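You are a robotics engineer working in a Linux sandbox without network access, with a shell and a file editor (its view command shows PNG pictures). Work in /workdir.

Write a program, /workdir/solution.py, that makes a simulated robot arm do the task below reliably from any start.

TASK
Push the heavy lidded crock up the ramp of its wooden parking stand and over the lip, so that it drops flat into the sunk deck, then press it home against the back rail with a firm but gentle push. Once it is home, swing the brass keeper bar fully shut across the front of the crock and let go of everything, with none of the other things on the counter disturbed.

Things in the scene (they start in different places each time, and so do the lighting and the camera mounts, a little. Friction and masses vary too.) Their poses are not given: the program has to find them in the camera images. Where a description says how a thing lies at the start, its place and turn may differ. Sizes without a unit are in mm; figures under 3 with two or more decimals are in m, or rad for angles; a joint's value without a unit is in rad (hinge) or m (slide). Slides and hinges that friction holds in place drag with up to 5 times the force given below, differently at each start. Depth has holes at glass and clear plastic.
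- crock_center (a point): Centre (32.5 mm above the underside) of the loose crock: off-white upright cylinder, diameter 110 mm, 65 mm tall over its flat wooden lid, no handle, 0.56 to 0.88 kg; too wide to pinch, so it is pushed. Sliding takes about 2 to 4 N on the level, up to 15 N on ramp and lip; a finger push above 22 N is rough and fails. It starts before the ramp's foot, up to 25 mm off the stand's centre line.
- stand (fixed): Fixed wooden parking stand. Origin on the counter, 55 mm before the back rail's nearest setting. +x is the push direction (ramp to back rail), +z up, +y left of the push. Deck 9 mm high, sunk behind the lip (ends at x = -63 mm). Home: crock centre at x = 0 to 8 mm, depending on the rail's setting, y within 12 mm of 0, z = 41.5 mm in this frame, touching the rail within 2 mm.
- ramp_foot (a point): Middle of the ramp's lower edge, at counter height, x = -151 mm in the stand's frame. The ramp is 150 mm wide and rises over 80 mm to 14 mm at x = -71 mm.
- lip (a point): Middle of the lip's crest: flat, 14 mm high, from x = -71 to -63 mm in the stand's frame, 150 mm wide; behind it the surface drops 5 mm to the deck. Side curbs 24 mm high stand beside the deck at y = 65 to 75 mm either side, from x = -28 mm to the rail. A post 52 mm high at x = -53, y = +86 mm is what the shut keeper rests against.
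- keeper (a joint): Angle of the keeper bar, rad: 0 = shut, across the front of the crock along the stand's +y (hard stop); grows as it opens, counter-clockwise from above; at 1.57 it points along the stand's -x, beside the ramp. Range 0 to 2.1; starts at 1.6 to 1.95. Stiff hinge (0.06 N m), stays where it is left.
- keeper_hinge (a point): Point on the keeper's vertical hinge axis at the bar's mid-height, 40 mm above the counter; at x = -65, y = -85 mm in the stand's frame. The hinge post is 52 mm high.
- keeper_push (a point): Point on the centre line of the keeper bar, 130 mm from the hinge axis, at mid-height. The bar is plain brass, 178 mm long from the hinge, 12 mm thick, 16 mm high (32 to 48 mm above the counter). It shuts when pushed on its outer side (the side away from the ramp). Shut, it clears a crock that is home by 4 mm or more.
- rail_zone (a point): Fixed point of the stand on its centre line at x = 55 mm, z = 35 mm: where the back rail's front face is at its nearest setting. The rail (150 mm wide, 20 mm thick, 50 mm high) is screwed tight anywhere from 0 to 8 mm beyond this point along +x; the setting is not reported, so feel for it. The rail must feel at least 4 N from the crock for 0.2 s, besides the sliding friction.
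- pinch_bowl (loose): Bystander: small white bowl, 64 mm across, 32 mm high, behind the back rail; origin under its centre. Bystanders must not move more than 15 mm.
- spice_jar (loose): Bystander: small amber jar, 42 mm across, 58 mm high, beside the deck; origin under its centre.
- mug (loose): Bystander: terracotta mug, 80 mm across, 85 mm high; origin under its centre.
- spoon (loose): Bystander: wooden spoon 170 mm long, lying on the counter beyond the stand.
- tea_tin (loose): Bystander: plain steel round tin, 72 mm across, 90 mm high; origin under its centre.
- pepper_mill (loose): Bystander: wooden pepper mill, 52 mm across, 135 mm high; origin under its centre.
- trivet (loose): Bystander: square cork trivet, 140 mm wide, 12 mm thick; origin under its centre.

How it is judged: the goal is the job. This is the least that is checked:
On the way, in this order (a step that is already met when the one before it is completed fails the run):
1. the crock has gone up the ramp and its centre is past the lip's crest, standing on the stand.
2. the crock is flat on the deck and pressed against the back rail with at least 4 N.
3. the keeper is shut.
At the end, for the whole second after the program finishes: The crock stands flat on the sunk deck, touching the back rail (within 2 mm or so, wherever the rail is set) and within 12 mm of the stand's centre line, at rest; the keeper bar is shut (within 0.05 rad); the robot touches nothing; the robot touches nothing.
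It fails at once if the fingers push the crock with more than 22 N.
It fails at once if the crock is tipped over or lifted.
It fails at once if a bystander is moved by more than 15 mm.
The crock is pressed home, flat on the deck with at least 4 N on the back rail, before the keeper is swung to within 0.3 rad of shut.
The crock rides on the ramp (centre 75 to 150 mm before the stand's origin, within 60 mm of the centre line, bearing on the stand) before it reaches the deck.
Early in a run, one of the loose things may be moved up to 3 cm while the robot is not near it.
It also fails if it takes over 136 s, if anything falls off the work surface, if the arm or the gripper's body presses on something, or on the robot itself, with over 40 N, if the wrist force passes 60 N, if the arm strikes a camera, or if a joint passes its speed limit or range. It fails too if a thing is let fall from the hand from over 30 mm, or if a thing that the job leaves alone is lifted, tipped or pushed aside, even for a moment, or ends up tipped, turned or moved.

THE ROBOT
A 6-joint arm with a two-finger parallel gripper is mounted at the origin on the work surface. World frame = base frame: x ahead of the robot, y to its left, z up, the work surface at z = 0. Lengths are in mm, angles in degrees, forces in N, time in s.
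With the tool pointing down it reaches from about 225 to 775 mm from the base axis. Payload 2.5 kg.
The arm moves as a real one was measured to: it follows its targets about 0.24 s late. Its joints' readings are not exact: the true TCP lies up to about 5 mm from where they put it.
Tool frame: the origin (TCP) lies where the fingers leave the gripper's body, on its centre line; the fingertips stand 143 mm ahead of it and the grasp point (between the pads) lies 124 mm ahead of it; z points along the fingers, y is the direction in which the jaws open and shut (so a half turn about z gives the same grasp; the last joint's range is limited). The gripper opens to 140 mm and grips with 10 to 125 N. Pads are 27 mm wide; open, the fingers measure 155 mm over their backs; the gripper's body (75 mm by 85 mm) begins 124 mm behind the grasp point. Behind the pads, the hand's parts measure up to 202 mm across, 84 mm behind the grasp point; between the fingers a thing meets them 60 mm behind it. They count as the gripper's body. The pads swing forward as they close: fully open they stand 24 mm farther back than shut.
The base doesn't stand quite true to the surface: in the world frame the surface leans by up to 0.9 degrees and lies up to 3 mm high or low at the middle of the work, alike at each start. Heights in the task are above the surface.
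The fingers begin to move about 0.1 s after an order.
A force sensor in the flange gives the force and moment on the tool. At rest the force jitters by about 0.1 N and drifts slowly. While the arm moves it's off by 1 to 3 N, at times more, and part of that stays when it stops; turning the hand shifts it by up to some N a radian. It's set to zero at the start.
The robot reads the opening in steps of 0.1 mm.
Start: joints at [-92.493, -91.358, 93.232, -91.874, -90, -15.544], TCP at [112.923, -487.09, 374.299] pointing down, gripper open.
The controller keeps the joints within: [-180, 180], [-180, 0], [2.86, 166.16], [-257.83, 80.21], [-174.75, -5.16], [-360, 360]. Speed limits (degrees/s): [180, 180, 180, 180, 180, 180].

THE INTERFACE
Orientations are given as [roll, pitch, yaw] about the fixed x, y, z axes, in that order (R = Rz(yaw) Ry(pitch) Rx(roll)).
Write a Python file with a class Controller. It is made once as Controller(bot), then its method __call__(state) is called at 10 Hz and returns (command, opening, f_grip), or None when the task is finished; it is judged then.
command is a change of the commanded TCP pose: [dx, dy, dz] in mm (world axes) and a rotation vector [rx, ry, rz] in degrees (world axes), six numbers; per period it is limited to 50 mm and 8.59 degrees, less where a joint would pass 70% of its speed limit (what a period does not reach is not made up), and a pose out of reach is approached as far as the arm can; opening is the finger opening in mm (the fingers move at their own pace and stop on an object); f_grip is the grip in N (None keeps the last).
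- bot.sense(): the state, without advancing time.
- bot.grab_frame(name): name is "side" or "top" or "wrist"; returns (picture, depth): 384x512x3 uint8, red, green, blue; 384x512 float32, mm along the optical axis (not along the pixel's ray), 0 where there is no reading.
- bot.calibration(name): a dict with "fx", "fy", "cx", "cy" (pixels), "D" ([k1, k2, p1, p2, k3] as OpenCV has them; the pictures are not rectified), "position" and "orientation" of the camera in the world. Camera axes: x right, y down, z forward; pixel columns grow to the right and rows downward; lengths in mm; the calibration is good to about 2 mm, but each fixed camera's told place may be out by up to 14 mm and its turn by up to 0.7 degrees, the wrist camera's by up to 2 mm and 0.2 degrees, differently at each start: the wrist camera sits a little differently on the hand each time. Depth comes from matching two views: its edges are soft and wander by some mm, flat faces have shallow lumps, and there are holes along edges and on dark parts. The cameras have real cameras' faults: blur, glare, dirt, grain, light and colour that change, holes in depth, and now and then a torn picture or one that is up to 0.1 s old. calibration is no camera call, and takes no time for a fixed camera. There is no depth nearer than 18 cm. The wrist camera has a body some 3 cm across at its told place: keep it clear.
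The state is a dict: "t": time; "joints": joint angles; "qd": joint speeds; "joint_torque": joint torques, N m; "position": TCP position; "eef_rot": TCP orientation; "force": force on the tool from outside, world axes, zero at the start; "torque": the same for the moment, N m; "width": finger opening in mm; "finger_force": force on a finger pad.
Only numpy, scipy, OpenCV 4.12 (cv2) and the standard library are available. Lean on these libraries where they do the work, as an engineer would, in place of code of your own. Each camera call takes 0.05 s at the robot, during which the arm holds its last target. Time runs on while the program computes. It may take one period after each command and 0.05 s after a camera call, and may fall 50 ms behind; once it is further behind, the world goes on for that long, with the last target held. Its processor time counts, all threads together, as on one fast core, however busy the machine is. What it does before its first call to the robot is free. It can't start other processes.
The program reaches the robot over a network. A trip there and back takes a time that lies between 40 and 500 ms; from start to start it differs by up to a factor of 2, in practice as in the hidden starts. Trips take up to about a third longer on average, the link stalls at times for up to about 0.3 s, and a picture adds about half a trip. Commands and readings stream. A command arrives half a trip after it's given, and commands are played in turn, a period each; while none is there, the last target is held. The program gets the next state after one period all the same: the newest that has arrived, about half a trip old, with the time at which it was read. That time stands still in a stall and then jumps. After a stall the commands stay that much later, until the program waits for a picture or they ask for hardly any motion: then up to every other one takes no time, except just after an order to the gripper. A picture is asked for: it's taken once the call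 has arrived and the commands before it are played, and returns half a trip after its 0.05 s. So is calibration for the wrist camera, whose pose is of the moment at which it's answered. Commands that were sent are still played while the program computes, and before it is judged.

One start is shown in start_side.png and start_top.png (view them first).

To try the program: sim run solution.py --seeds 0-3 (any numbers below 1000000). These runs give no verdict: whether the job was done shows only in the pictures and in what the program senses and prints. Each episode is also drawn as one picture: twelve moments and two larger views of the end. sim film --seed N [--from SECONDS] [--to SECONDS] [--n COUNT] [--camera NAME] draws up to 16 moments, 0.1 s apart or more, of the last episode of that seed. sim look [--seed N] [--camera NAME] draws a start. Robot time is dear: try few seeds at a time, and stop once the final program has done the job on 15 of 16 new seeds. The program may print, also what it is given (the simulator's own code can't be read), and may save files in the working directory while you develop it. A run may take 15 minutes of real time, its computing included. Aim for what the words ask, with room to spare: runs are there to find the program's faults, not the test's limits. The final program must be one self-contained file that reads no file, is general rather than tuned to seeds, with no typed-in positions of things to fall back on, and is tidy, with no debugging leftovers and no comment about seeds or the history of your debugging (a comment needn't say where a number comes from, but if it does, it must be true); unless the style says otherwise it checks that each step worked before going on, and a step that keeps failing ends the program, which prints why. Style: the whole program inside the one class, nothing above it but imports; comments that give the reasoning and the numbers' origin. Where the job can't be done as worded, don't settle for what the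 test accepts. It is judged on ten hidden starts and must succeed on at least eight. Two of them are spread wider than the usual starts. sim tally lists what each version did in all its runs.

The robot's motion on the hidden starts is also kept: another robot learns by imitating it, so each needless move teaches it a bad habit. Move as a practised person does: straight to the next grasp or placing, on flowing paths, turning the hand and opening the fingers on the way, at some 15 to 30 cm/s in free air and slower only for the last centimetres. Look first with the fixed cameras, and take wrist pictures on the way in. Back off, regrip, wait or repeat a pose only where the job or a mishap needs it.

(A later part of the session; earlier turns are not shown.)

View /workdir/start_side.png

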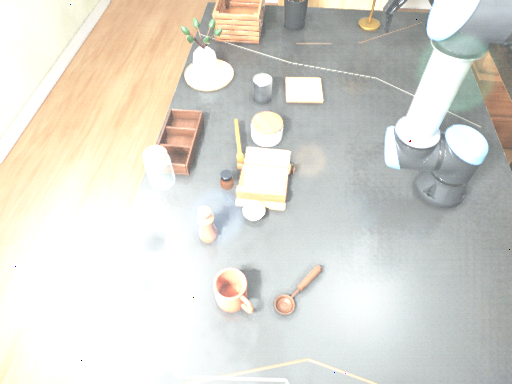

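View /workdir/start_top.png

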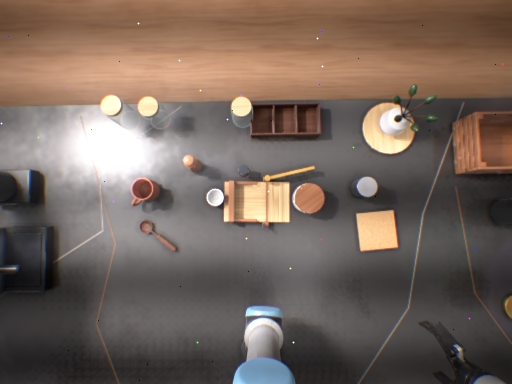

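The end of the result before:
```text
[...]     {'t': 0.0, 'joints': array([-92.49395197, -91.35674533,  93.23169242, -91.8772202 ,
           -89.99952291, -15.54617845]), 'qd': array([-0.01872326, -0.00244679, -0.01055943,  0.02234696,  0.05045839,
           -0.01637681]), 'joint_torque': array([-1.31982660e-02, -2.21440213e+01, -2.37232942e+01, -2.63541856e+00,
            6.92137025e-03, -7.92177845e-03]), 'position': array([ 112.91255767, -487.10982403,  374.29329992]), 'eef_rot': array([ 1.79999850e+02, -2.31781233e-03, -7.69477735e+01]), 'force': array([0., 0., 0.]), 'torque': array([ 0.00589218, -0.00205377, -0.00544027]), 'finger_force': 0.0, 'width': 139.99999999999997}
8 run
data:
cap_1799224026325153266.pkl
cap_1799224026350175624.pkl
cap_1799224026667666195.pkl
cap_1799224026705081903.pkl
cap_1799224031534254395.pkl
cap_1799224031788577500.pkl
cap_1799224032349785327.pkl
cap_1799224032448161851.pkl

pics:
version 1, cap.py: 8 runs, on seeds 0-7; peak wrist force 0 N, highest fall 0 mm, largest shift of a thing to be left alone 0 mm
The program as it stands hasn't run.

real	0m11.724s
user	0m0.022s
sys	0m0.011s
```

```bash
cd /workdir; cat > v.py <<'E'
import pickle,glob,cv2,numpy as np
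D=[pickle.load(open(f,'rb')) for f in sorted(glob.glob('data/cap_*.pkl'))]
ims=[d['top'][0][0][...,::-1] for d in D]
cv2.imwrite('pics/tops.png',np.vstack([np.hstack(ims[i:i+3]+[ims[0]*0]*(3-len(ims[i:i+3]))) for i in (0,3,6)]))
from scipy.spatial.transform import Rotation as R
def cloud(fr,c):
    im,dep=fr
    K=np.array([[c['fx'],0,c['cx']],[0,c['fy'],c['cy']],[0,0,1]])
    u,v=np.meshgrid(np.arange(512.),np.arange(384.))
    n=cv2.undistortPoints(np.stack([u,v],-1).reshape(-1,1,2),K,c['D']).reshape(384,512,2)
    P=np.dstack([n,np.ones((384,512))])*dep[...,None]
    return P@R.from_euler('xyz',c['orientation'],degrees=True).as_matrix().T+c['position']
rows=[]
for d in D[:4]:
    P=cloud(*d['top']);z=P[...,2]
    h=cv2.applyColorMap(np.clip((z+20)*2.5,0,255).astype('u1'),cv2.COLORMAP_TURBO);h[d['top'][0][1]==0]=0
    f=lambda a:cv2.resize(a[120:280,150:400],None,fx=3,fy=3,interpolation=cv2.INTER_NEAREST)
    rows.append(np.hstack([f(d['top'][0][0][...,::-1]),f(h)]))
cv2.imwrite('pics/td.png',np.vstack(rows))
cv2.imwrite('pics/w.png',np.hstack([D[0]['wrist'][0][0][...,::-1],D[1]['side'][0][0][...,::-1],D[2]['side'][0][0][...,::-1]]))
E
python3 v.py
```

View /workdir/pics/tops.png

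View /workdir/pics/td.png

View /workdir/pics/w.png

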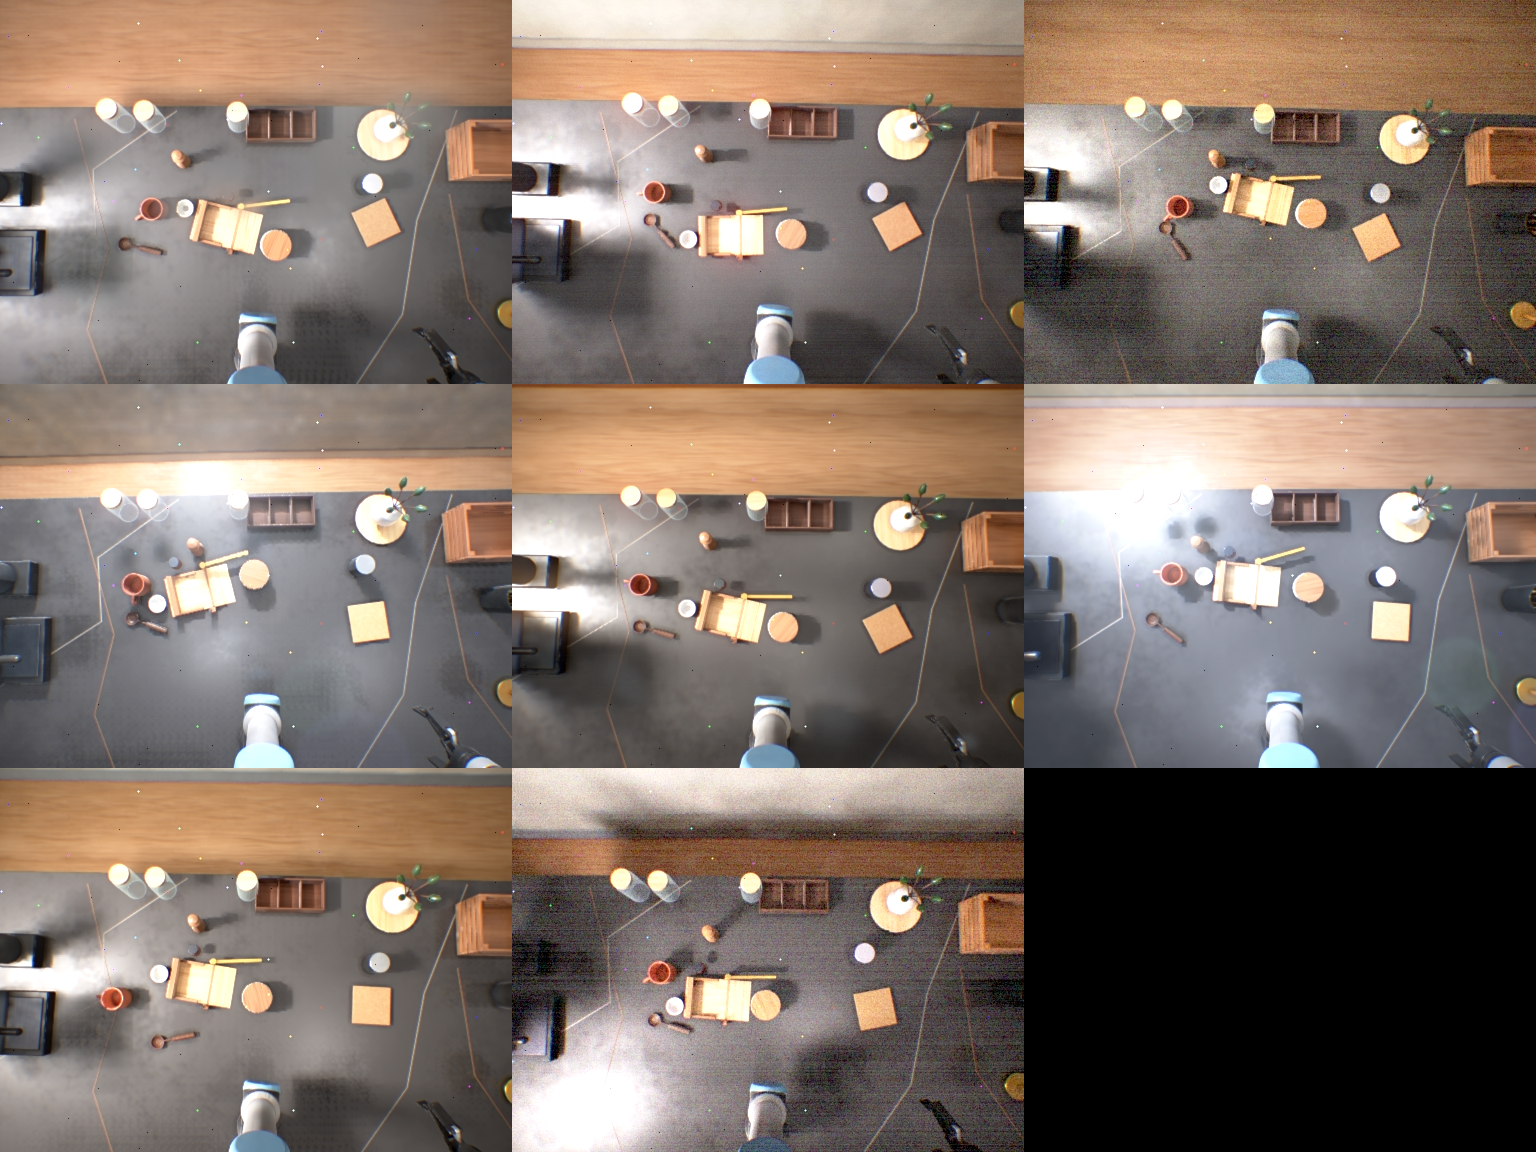

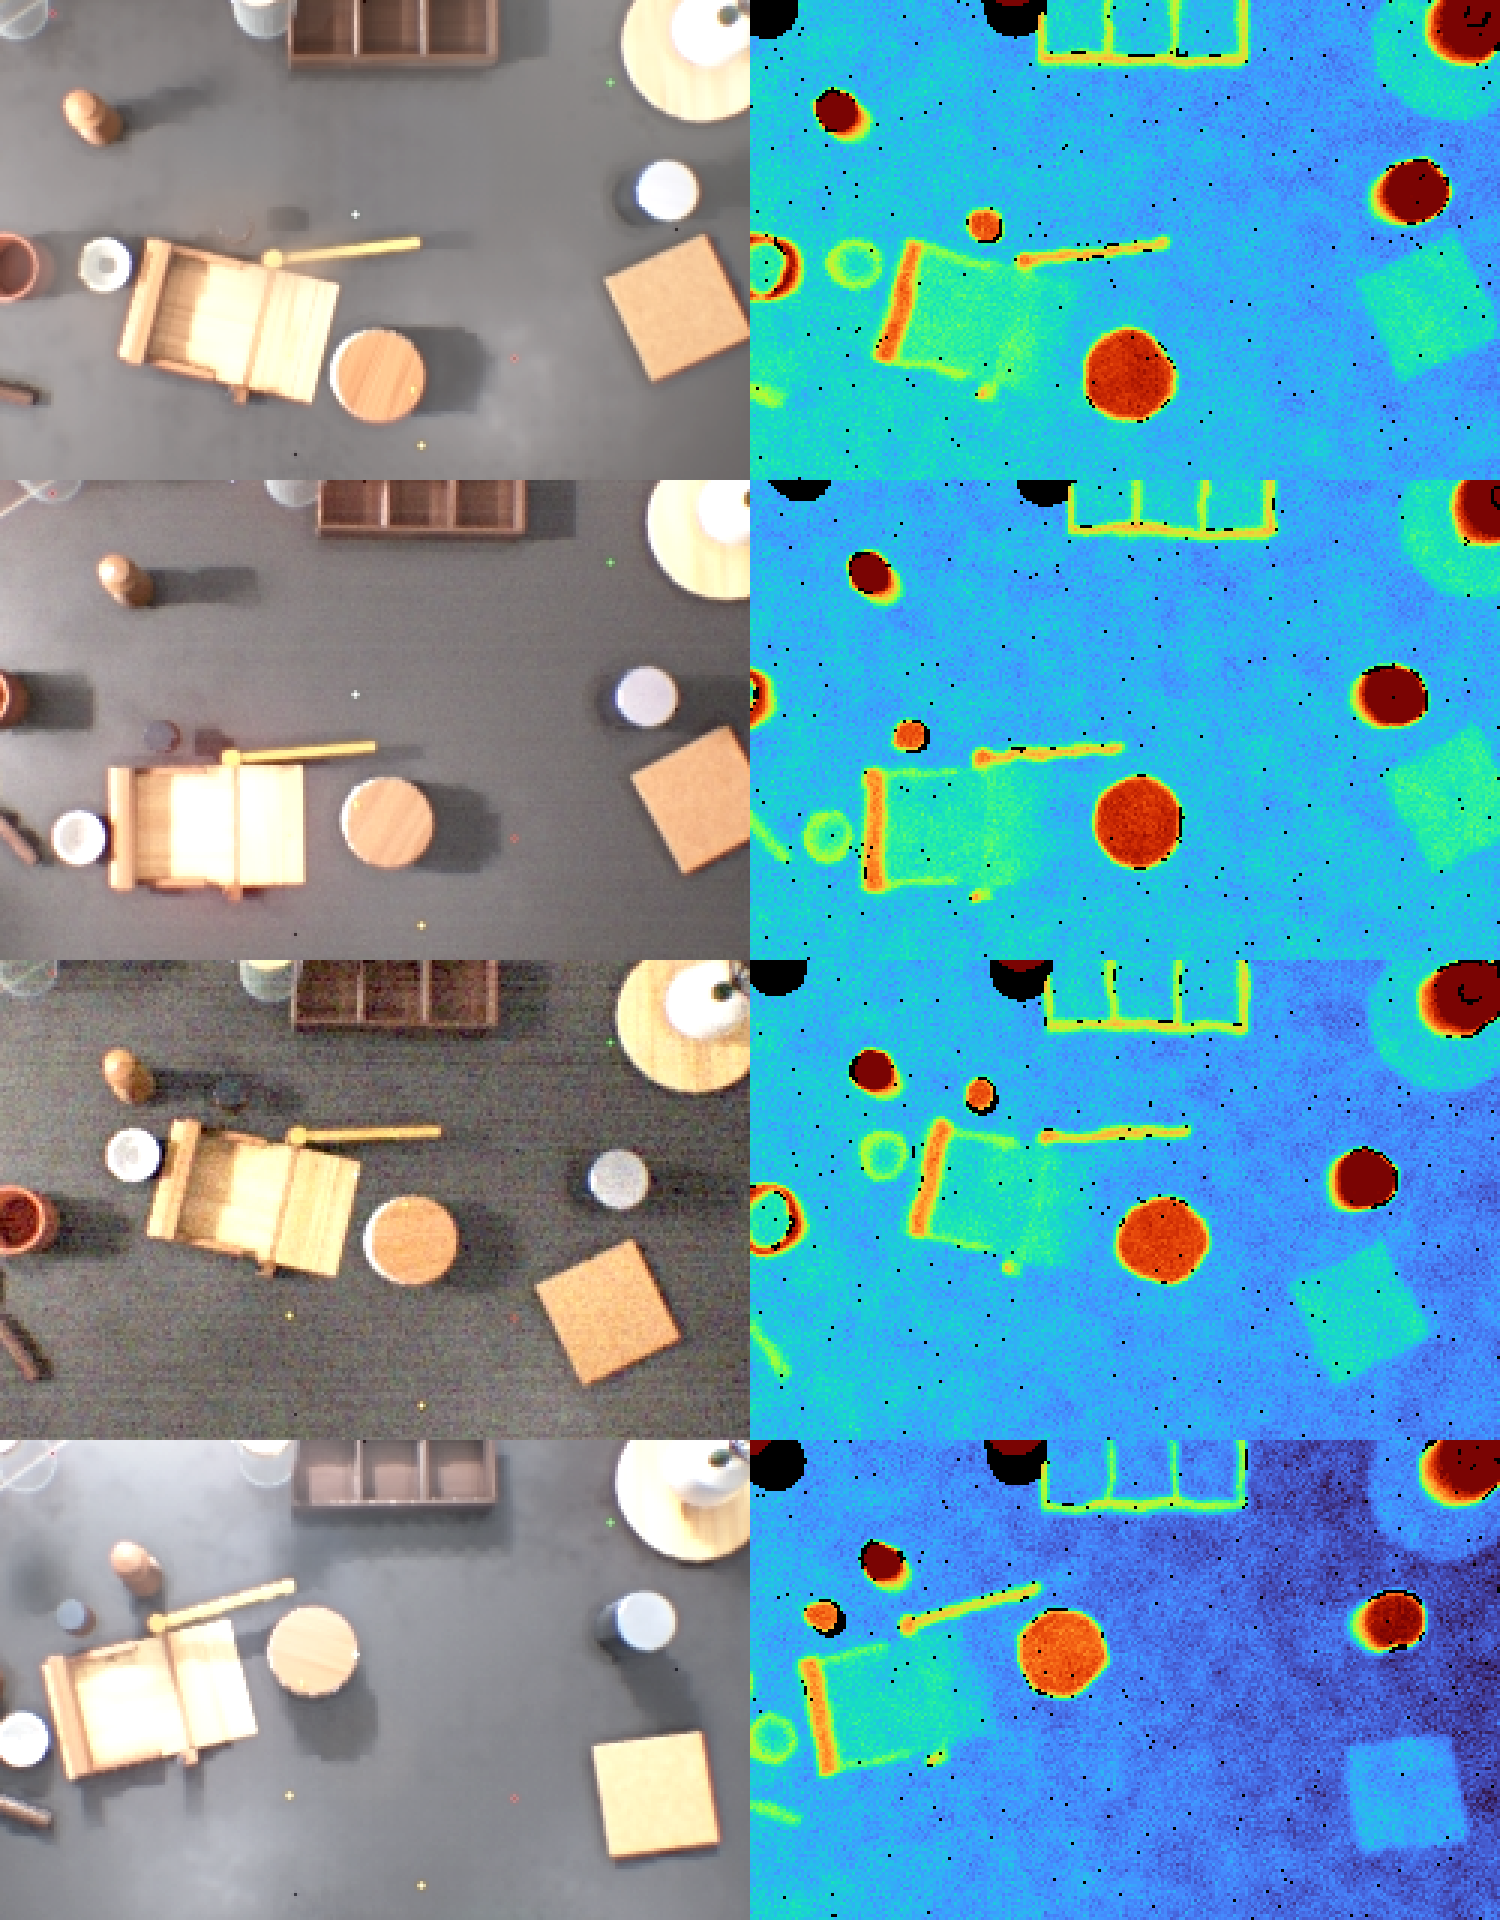

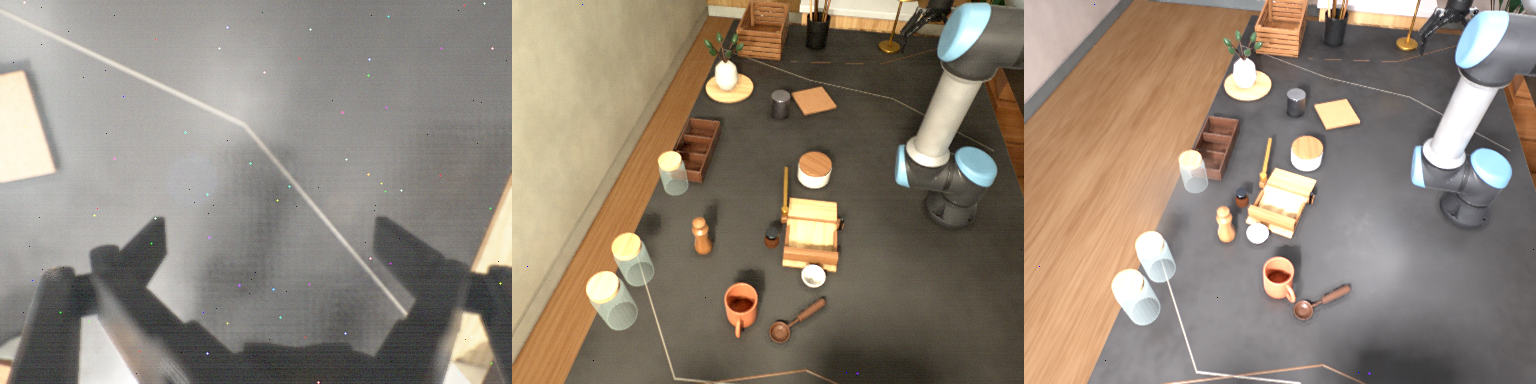

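```bash
cd /workdir; cat > per.py <<'E'
import cv2, numpy as np
from scipy.optimize import least_squares
from scipy.spatial.transform import Rotation as Rot
from scipy.special import expit
from scipy import ndimage
class P:
    CELL=4.0
    @staticmethod
    def cloud(depth,cal,pos,rot):
        v,u=np.nonzero(depth>0)
        K=np.array([[cal['fx'],0,cal['cx']],[0,cal['fy'],cal['cy']],[0,0,1]])
        n=cv2.undistortPoints(np.c_[u,v].astype(np.float32)[:,None],K,cal['D'])[:,0]
        return rot.apply(np.c_[n,np.ones(len(n))]*depth[v,u,None])+pos
    @staticmethod
    def plane(pts):
        q=pts[np.abs(pts[:,2])<40][::7]
        A=np.c_[q[:,:2],np.ones(len(q))]
        c=np.array([0,0,np.median(q[:,2])])
        for tol in (15,10,6,4,4,3):
            k=np.abs(q[:,2]-A@c)<tol
            c=np.linalg.lstsq(A[k],q[k,2],rcond=None)[0]
        return c
    @staticmethod
    def model(x,y,ang,rail,soft):
        box=lambda a,lo,hi:expit((a-lo)/soft)*expit((hi-a)/soft)
        ay=np.abs(y); w=expit((75-ay)/soft)
        h=w*(np.interp(x,[-151,-71],[0,14])-5*expit((x+63)/soft)-9*expit((x-85)/soft))
        h+=15*box(ay,65,75)*box(x,-28,55+rail)+41*w*box(x,55+rail,75+rail)
        h+=52*box(x,-59,-47)*box(y,80,92)
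        al=-(x+65)*np.sin(ang)+(y+85)*np.cos(ang); ac=(x+65)*np.cos(ang)+(y+85)*np.sin(ang)
        return np.maximum(h,np.maximum(48*box(al,0,178)*box(ac,-6,6),52*expit((9-np.hypot(x+65,y+85))/soft)))
    def survey(s,pts):
        pts=pts[(pts[:,0]>150)&(pts[:,0]<800)&(np.abs(pts[:,1])<550)]
        c=s.plane(pts); h=pts[:,2]-pts[:,:2]@c[:2]-c[2]
        o=np.array([150,-550.]); ij=((pts[:,:2]-o)/s.CELL).round().astype(int)
        H=np.full(ij.max(0)+1,np.nan,np.float32); np.fmax.at(H,tuple(ij.T),h)
        H=H[tuple(ndimage.distance_transform_edt(np.isnan(H),return_distances=False,return_indices=True))]
        H=np.clip(H,-5,100)
        g=np.arange(-17,18)*s.CELL; r=np.hypot(*np.meshgrid(g,g))
        T=(65*(r<55)).astype('f4'); M=((r<50)|((r>60)&(r<70))).astype('f4')
        e=cv2.matchTemplate(H,T,cv2.TM_SQDIFF,mask=M)/M.sum()
        crock=o+(np.array(np.unravel_index(e.argmin(),e.shape))+17)*s.CELL
        # stand
        x,y=[a.ravel() for a in np.meshgrid(np.arange(-148,80,6.),np.arange(-90,91,6.))]
        m=s.model(x,y,1.75,4,2.5); k=(y>-78)|(x>-75); x,y,m=x[k],y[k],m[k]
        best=(1e9,)
        for yaw in np.radians(np.arange(0,360,4)):
            R=np.array([[np.cos(yaw),-np.sin(yaw)],[np.sin(yaw),np.cos(yaw)]])
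            M=np.c_[R[::-1]*1.0,((crock+R@[140,-160]-o)/s.CELL)[::-1]]
            W=cv2.warpAffine(H,M,(75,81),flags=cv2.INTER_LINEAR|cv2.WARP_INVERSE_MAP)
            X,Y=np.meshgrid(np.arange(-76,81,s.CELL),np.arange(-96,97,s.CELL))
            T=s.model(X,Y,1.75,4,2.5).astype('f4')
            sc=cv2.matchTemplate(W,T,cv2.TM_CCOEFF_NORMED)
            i,j=np.unravel_index(sc.argmax(),sc.shape)
            if -sc.max()<best[0]: best=(-sc.max(),yaw,crock+R@[140+76+j*s.CELL,-160+96+i*s.CELL])
        return c,crock,np.sqrt(e.min()),best,np.c_[pts[:,:2],h]
    def fit(s,q,org,yaw,soft):
        def loc(p,xy):
            d=xy-p[:2]; c,sn=np.cos(p[2]),np.sin(p[2]); return d[:,0]*c+d[:,1]*sn,-d[:,0]*sn+d[:,1]*c
        x,y=loc(np.r_[org,yaw],q[:,:2])
        r=np.hypot(x+65,y+85); a=np.arctan2(-(x+65),y+85)
        k=(r>30)&(r<175)&(np.abs(q[:,2]-42)<12)&(a>1.4)&(a<2.2)
        ang=np.median(a[k])
        k=((x>-150)&(x<95)&(np.abs(y)<102))|((r<190)&(np.abs(r*np.sin(a-ang))<18)&(np.cos(a-ang)>0))
        q=q[k]
        f=lambda p:s.model(*loc(p,q[:,:2]),p[3],p[4],soft)+p[5]-q[:,2]
        o=least_squares(f,np.r_[org,yaw,ang,4,0],x_scale=[1,1,.01,.01,1,1],loss='soft_l1',f_scale=3,max_nfev=15)
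        return o.x,np.sqrt(np.mean(o.fun**2)),loc
if __name__=='__main__':
    import pickle,glob,time
    ims=[];acc=[]
    for f in sorted(glob.glob('data/cap_*.pkl')):
        d=pickle.load(open(f,'rb')); (im,dep),cal=d['top']; t=time.time(); p=P()
        pts=p.cloud(dep,cal,cal['position'],Rot.from_euler('xyz',cal['orientation'],degrees=True))
        c,crock,e,b,q=p.survey(pts);t1=time.time()
        x,rms,loc=p.fit(q,b[2],b[1],2.0)
        print(c.round(3),crock,round(e,1),round(b[0],2),x.round(2),round(rms,1),np.round(loc(x,crock[None])).T,round(t1-t,2),round(time.time()-t1,2))
        acc.append(np.c_[np.array(loc(x,q[:,:2])).T,q[:,2]])
    a=np.vstack(acc);a=a[(abs(a[:,0]+100)<350)&(abs(a[:,1])<250)]
    H=np.zeros((251,351));N=H.copy();ij=((a[:,1]+250)/2).astype(int),((a[:,0]+450)/2).astype(int)
    np.add.at(H,ij,a[:,2]);np.add.at(N,ij,1)
    H=cv2.GaussianBlur(H,(0,0),.6)/(cv2.GaussianBlur(N,(0,0),.6)+1e-6)
    cv2.imwrite('pics/avg.png',cv2.resize(cv2.applyColorMap(np.clip(H*4+10,0,255).astype('u1'),cv2.COLORMAP_TURBO)[::-1],None,fx=4,fy=4,interpolation=0))
E
python3 per.py
```

View /workdir/pics/avg.png

```text
[-9.0000e-03  1.2000e-02  1.0764e+01] [418. -74.] 5.4 -0.93 [494.52 134.01   1.33   1.92   4.45   0.53] 5.2 [[-220.   24.]] 0.11 0.03
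[-8.000e-03  2.000e-03  9.657e+00] [438. -74.] 4.9 -0.93 [4.2225e+02 1.8207e+02 1.6200e+00 1.6300e+00 6.1500e+00 1.7000e-01] 5.3 [[-257.   -3.]] 0.11 0.04
[-0.     0.012  3.598] [ 542. -122.] 5.5 -0.93 [6.0025e+02 1.0695e+02 1.3600e+00 1.8500e+00 1.2400e+00 1.9000e-01] 4.6 [[-236.    9.]] 0.11 0.04
[-0.009  0.02   2.23 ] [606.  26.] 5.1 -0.91 [5.4759e+02 2.6636e+02 1.7800e+00 1.6400e+00 7.4000e-01 4.5000e-01] 5.7 [[-247.   -6.]] 0.11 0.05
[-9.0000e-03  1.1000e-02 -1.0913e+01] [418. -38.] 4.8 -0.92 [461.8  186.24   1.38   1.75   9.22   0.64] 5.2 [[-228.    2.]] 0.11 0.05
[-0.006  0.01  -2.049] [ 558. -106.] 5.3 -0.9 [ 5.7735e+02  1.5360e+02  1.4600e+00  1.9600e+00 -1.9700e+00 -2.0000e-02] 5.6 [[-260.  -10.]] 0.11 0.04
[ 3.000e-03  8.000e-03 -4.328e+00] [470.  10.] 4.5 -0.92 [5.210e+02 2.526e+02 1.450e+00 1.740e+00 4.930e+00 4.800e-01] 5.4 [[-247.   21.]] 0.11 0.04
[-3.00e-03  1.00e-03  1.96e+00] [446.  -2.] 4.2 -0.9 [463.19 206.75   1.51   1.65   7.73   0.8 ] 6.0 [[-209.    5.]] 0.11 0.04
```

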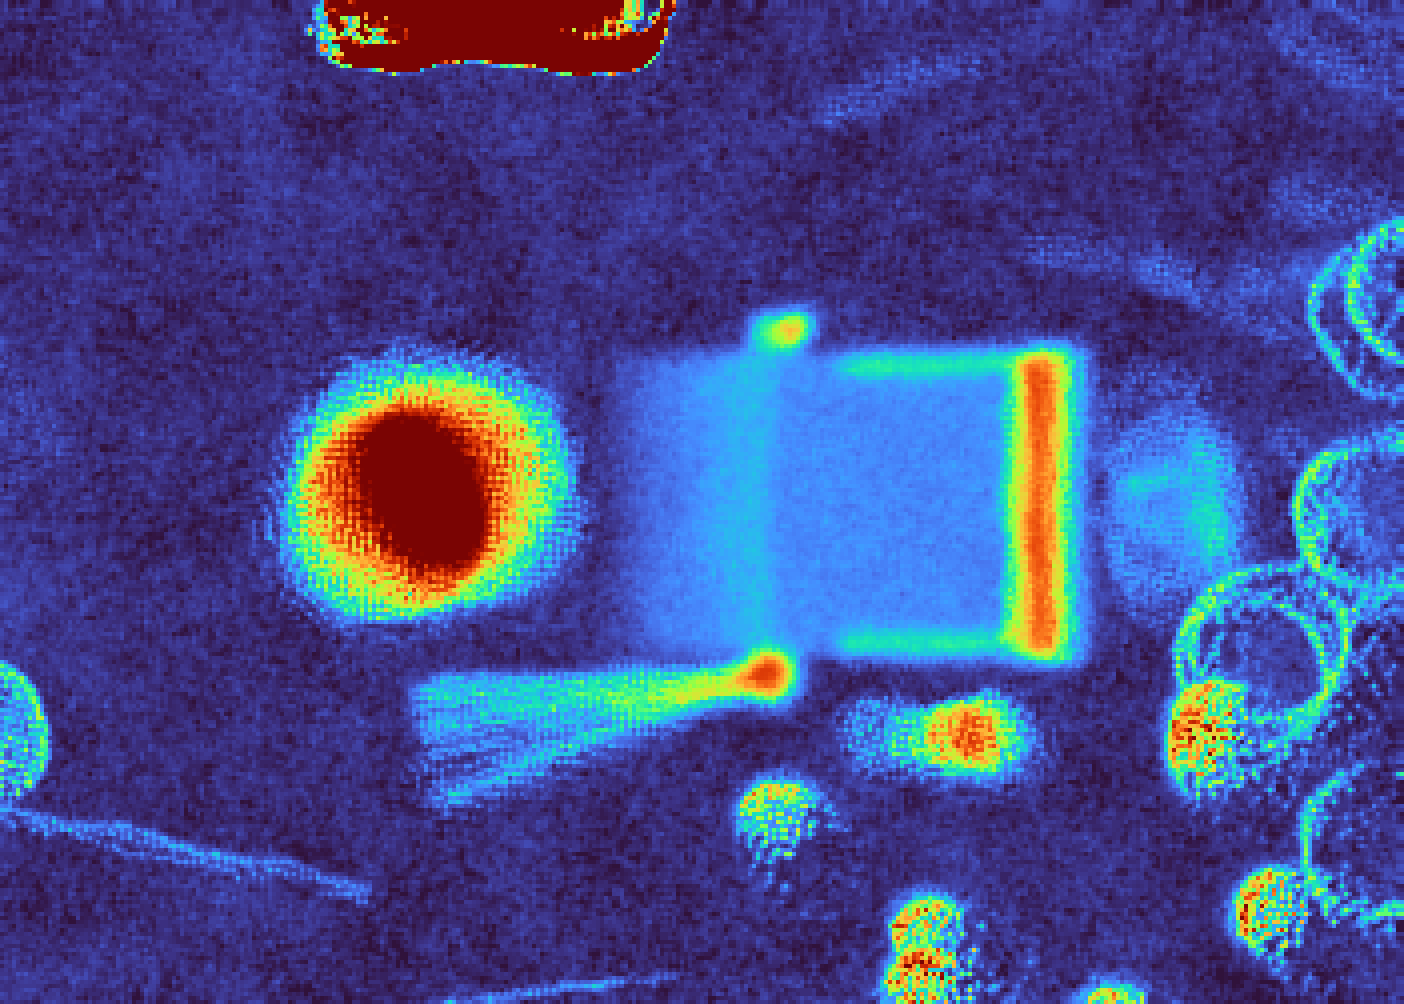

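```bash
cd /workdir; sed '/^if __name__/,$d' per.py > e1.py; cat >> e1.py <<'E'
import pickle,time
class Controller(P):
    def __init__(s,bot): s.bot=bot; s.g=s.run()
    def __call__(s,st): s.st=st; return next(s.g,None)
    def go(s,tip,yaw,lean,T,op):
        a=s.cur.copy(); b=np.r_[tip,yaw,lean]; n=int(T*10)
        for i in range(1,n+1):
            u=(1-np.cos(np.pi*i/n))/2; s.cur=a+(b-a)*u
            R=Rot.from_euler('xyz',[np.pi,-s.cur[4],s.cur[3]]); p=s.cur[:3]-R.apply([0,0,143])
            c=np.r_[p-s.p,(R*s.R.inv()).as_rotvec(degrees=True)]; s.p,s.R=p,R
            s.log.append((s.st,p))
            yield c,op,60
    def run(s):
        st=s.st; s.p=st['position']; s.R=Rot.from_euler('xyz',st['eef_rot'],degrees=True); s.log=[]
        s.cur=np.r_[s.p+s.R.apply([0,0,143]),np.radians(st['eef_rot'][2]),0]
        im,dep=s.bot.grab_frame('top'); cal=s.bot.calibration('top'); D={'top':((im,dep),cal),'w':[]}
        c,crock,e,b,q=s.survey(s.cloud(dep,cal,cal['position'],Rot.from_euler('xyz',cal['orientation'],degrees=True)))
        x,rms,loc=s.fit(q,b[2],b[1],2.); u=np.array([np.cos(x[2]),np.sin(x[2])]); print(x,crock)
        for back,z,lean,T in ((85,170,20,3.4),(85,120,25,1),(40,200,25,1)):
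            yield from s.go(np.r_[crock-back*u,z],x[2],np.radians(lean),T,50)
            yield from s.go(s.cur[:3],*s.cur[3:],.2,50)
            s0=s.bot.sense(); f=s.bot.grab_frame('wrist'); s1=s.bot.sense(); cal=s.bot.calibration('wrist'); s2=s.bot.sense()
            D['w'].append((f,cal,s0,s1,s2,s.p))
            print([(round(k['t'],2),(k['position']-s.p).round(2),k['force'].round(1)) for k in (s0,s1,s2)])
        D['log']=s.log
        pickle.dump(D,open('/workdir/data/e1_%d.pkl'%x[0],'wb'))
E
sim run e1.py --seeds 0-3
cat > v2.py <<'E'
from per import *
import pickle,glob
rows=[]
for f in sorted(glob.glob('data/e1_*')):
    D=pickle.load(open(f,'rb')); r=[]
    for (im,dep),cal,*_ in D['w']:
        pts=P.cloud(dep,cal,cal['position'],Rot.from_euler('xyz',cal['orientation'],degrees=True)); c=P.plane(pts); print(f,c.round(4),c@[500,0,1])
        z=np.zeros(dep.shape);z[dep>0]=pts[:,2]-pts[:,:2]@c[:2]-c[2]
        h=cv2.applyColorMap(np.clip((z+10)*3,0,255).astype('u1'),cv2.COLORMAP_TURBO);h[dep==0]=0
        r+=[im[...,::-1],h]
    rows.append(np.hstack([r[0],r[1],r[4],r[5]]))
cv2.imwrite('pics/w.png',np.vstack(rows))
E
python3 v2.py
```

View /workdir/pics/w.png

```text
seed 0: ran (10.62 s, 0.15 s of it while the program computed)
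  peaks (forces smoothed over 0.04 s; joint_speed as a share of its limit): {'wrist_N': 0.47, 'joint_speed': 0.31}
  printed:
    [494.51514885 134.00937991   1.32570586   1.9177476    4.44863772
       0.52651961] [418. -74.]
    [(4.12, array([-12.21,  -7.97,   2.51]), array([ -6.5, -14.3,  -2.9])), (4.67, array([-0.22, -0.18,  0.05]), array([ -6.8, -13.4,  -2.8])), (5.0, array([ 0.  , -0.04,  0.03]), array([ -6.9, -13.4,  -2.5]))]
    [(6.21, array([ 0.88,  3.06, 15.85]), array([ -6.6, -13.8,  -2.9])), (6.75, array([0.04, 0.05, 0.36]), array([ -6.2, -12.4,  -2.8])), (7.08, array([ 0.03, -0.  ,  0.04]), array([ -6.3, -12.5,  -3.3]))]
    [(8.28, array([ -2.86, -12.86, -23.04]), array([ -5.9, -12.7,  -3.4])), (8.82, array([-0.04, -0.28, -0.46]), array([ -6.4, -12.9,  -3.7])), (9.15, array([-0.01, -0.03, -0.04]), array([ -6.5, -13.3,  -3.4]))]
seed 1: ran (10.21 s, 0.17 s of it while the program computed)
  peaks (forces smoothed over 0.04 s; joint_speed as a share of its limit): {'wrist_N': 0.48, 'joint_speed': 0.28}
  printed:
    [5.47587070e+02 2.66362372e+02 1.78311670e+00 1.63580516e+00
     7.38707876e-01 4.46576201e-01] [606.  26.]
    [(4.1, array([-16.03, -10.3 ,   2.15]), array([-5.7,  7.7,  0.8])), (4.58, array([-0.47, -0.31,  0.08]), array([-5.5,  6.9,  1.4])), (4.86, array([-0.06, -0.05,  0.  ]), array([-6.1,  7.1,  1.5]))]
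    [(6.06, array([-0.48,  2.65, 13.1 ]), array([-5. ,  6.3,  2.3])), (6.53, array([-0.01,  0.1 ,  0.45]), array([-5.5,  6.4,  1.8])), (6.81, array([-0.01, -0.01,  0.04]), array([-5.4,  7.1,  1.9]))]
    [(8.01, array([  2.51, -10.47, -18.89]), array([-6.3,  7.4,  2.4])), (8.48, array([ 0.09, -0.31, -0.55]), array([-5.8,  6.7,  1.4])), (8.77, array([ 0.01, -0.01, -0.04]), array([-5.8,  6.4,  1.8]))]
seed 2: ran (11.1 s, 0.15 s of it while the program computed)
  peaks (forces smoothed over 0.04 s; joint_speed as a share of its limit): {'wrist_N': 0.47, 'joint_speed': 0.28}
  printed:
    [6.00248618e+02 1.06954202e+02 1.36138901e+00 1.84516596e+00
     1.24138331e+00 1.89866977e-01] [ 542. -122.]
    [(4.18, array([-20.49,  -8.28,   3.25]), array([-4.7,  2.3,  1.1])), (4.81, array([-0.26, -0.13,  0.05]), array([-2.5,  2. ,  0.1])), (5.19, array([-0.04, -0.04,  0.02]), array([-2.4,  1.6,  0.5]))]
    [(6.39, array([ 0.91,  3.98, 20.07]), array([-3.2,  2.1, -0.5])), (7.02, array([0.  , 0.05, 0.29]), array([-2.7,  1.6,  1.1])), (7.4, array([-0.01, -0.  ,  0.05]), array([-3.2,  1.7,  1. ]))]
    [(8.6, array([ -3.18, -16.3 , -29.22]), array([-2. ,  1.4, -0.4])), (9.22, array([-0.05, -0.23, -0.36]), array([-2.7,  1.2, -0.3])), (9.61, array([-0.03, -0.03, -0.01]), array([-3.2,  1.5,  0.4]))]
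seed 3: ran (10.22 s, 0.15 s of it while the program computed)
  peaks (forces smoothed over 0.04 s; joint_speed as a share of its limit): {'wrist_N': 0.47, 'joint_speed': 0.34}
  printed:
    [4.22252616e+02 1.82067964e+02 1.61928408e+00 1.63088925e+00
     6.14935112e+00 1.70650048e-01] [438. -74.]
    [(4.08, array([-11.45,  -7.01,   1.97]), array([-3.1, -1.9, -0.3])), (4.57, array([-0.33, -0.21,  0.08]), array([-3.1, -2.4, -0.3])), (4.85, array([-0.03, -0.02,  0.01]), array([-3.3, -2.2, -0.6]))]
    [(6.05, array([-0.08,  2.62, 13.08]), array([-2.8, -2.4, -0.2])), (6.53, array([-0.01,  0.08,  0.4 ]), array([-2.7, -2. , -0.5])), (6.82, array([-0.03,  0.01,  0.03]), array([-2.4, -2.1,  0.1]))]
    [(8.02, array([  0.77, -10.87, -18.95]), array([-2.9, -2.7,  0.2])), (8.49, array([ 0.02, -0.37, -0.54]), array([-2.7, -2.5, -1.6])), (8.78, array([-0.02, -0.04, -0.04]), array([-2.6, -1.9, -1.6]))]
seed 0 drawn, picture: /workdir/pics/film_12_0.png
seed 1 drawn, picture: /workdir/pics/film_12_1.png
seed 2 drawn, picture: /workdir/pics/film_12_2.png
seed 3 drawn, picture: /workdir/pics/film_12_3.png
4 run
data/e1_422.pkl [-6.3000e-03  3.2000e-03  4.4249e+00] 1.2782515947739328
data/e1_422.pkl [-0.0069  0.0047  2.9377] -0.5265579417533512
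data/e1_422.pkl [-7.2000e-03  2.4000e-03  7.7149e+00] 4.125557890560184
data/e1_494.pkl [-0.0079  0.0047  2.9982] -0.9296466580503542
data/e1_494.pkl [-0.0078  0.0064  1.3472] -2.561529654523626
data/e1_494.pkl [-8.8000e-03  4.2000e-03  6.1661e+00] 1.7754996073534581
data/e1_547.pkl [-0.003   0.0042  0.9985] -0.51474408843824
data/e1_547.pkl [-0.0039  0.0058 -0.1487] -2.1116867249197404
data/e1_547.pkl [-3.900e-03  3.100e-03  4.317e+00] 2.3525698966364725
data/e1_600.pkl [-0.0035  0.0052  2.3148] 0.5715878150260916
data/e1_600.pkl [-0.0039  0.0069  0.7213] -1.2161226479178957
data/e1_600.pkl [-5.0000e-03  4.4000e-03  5.8607e+00] 3.3662918744050927
```

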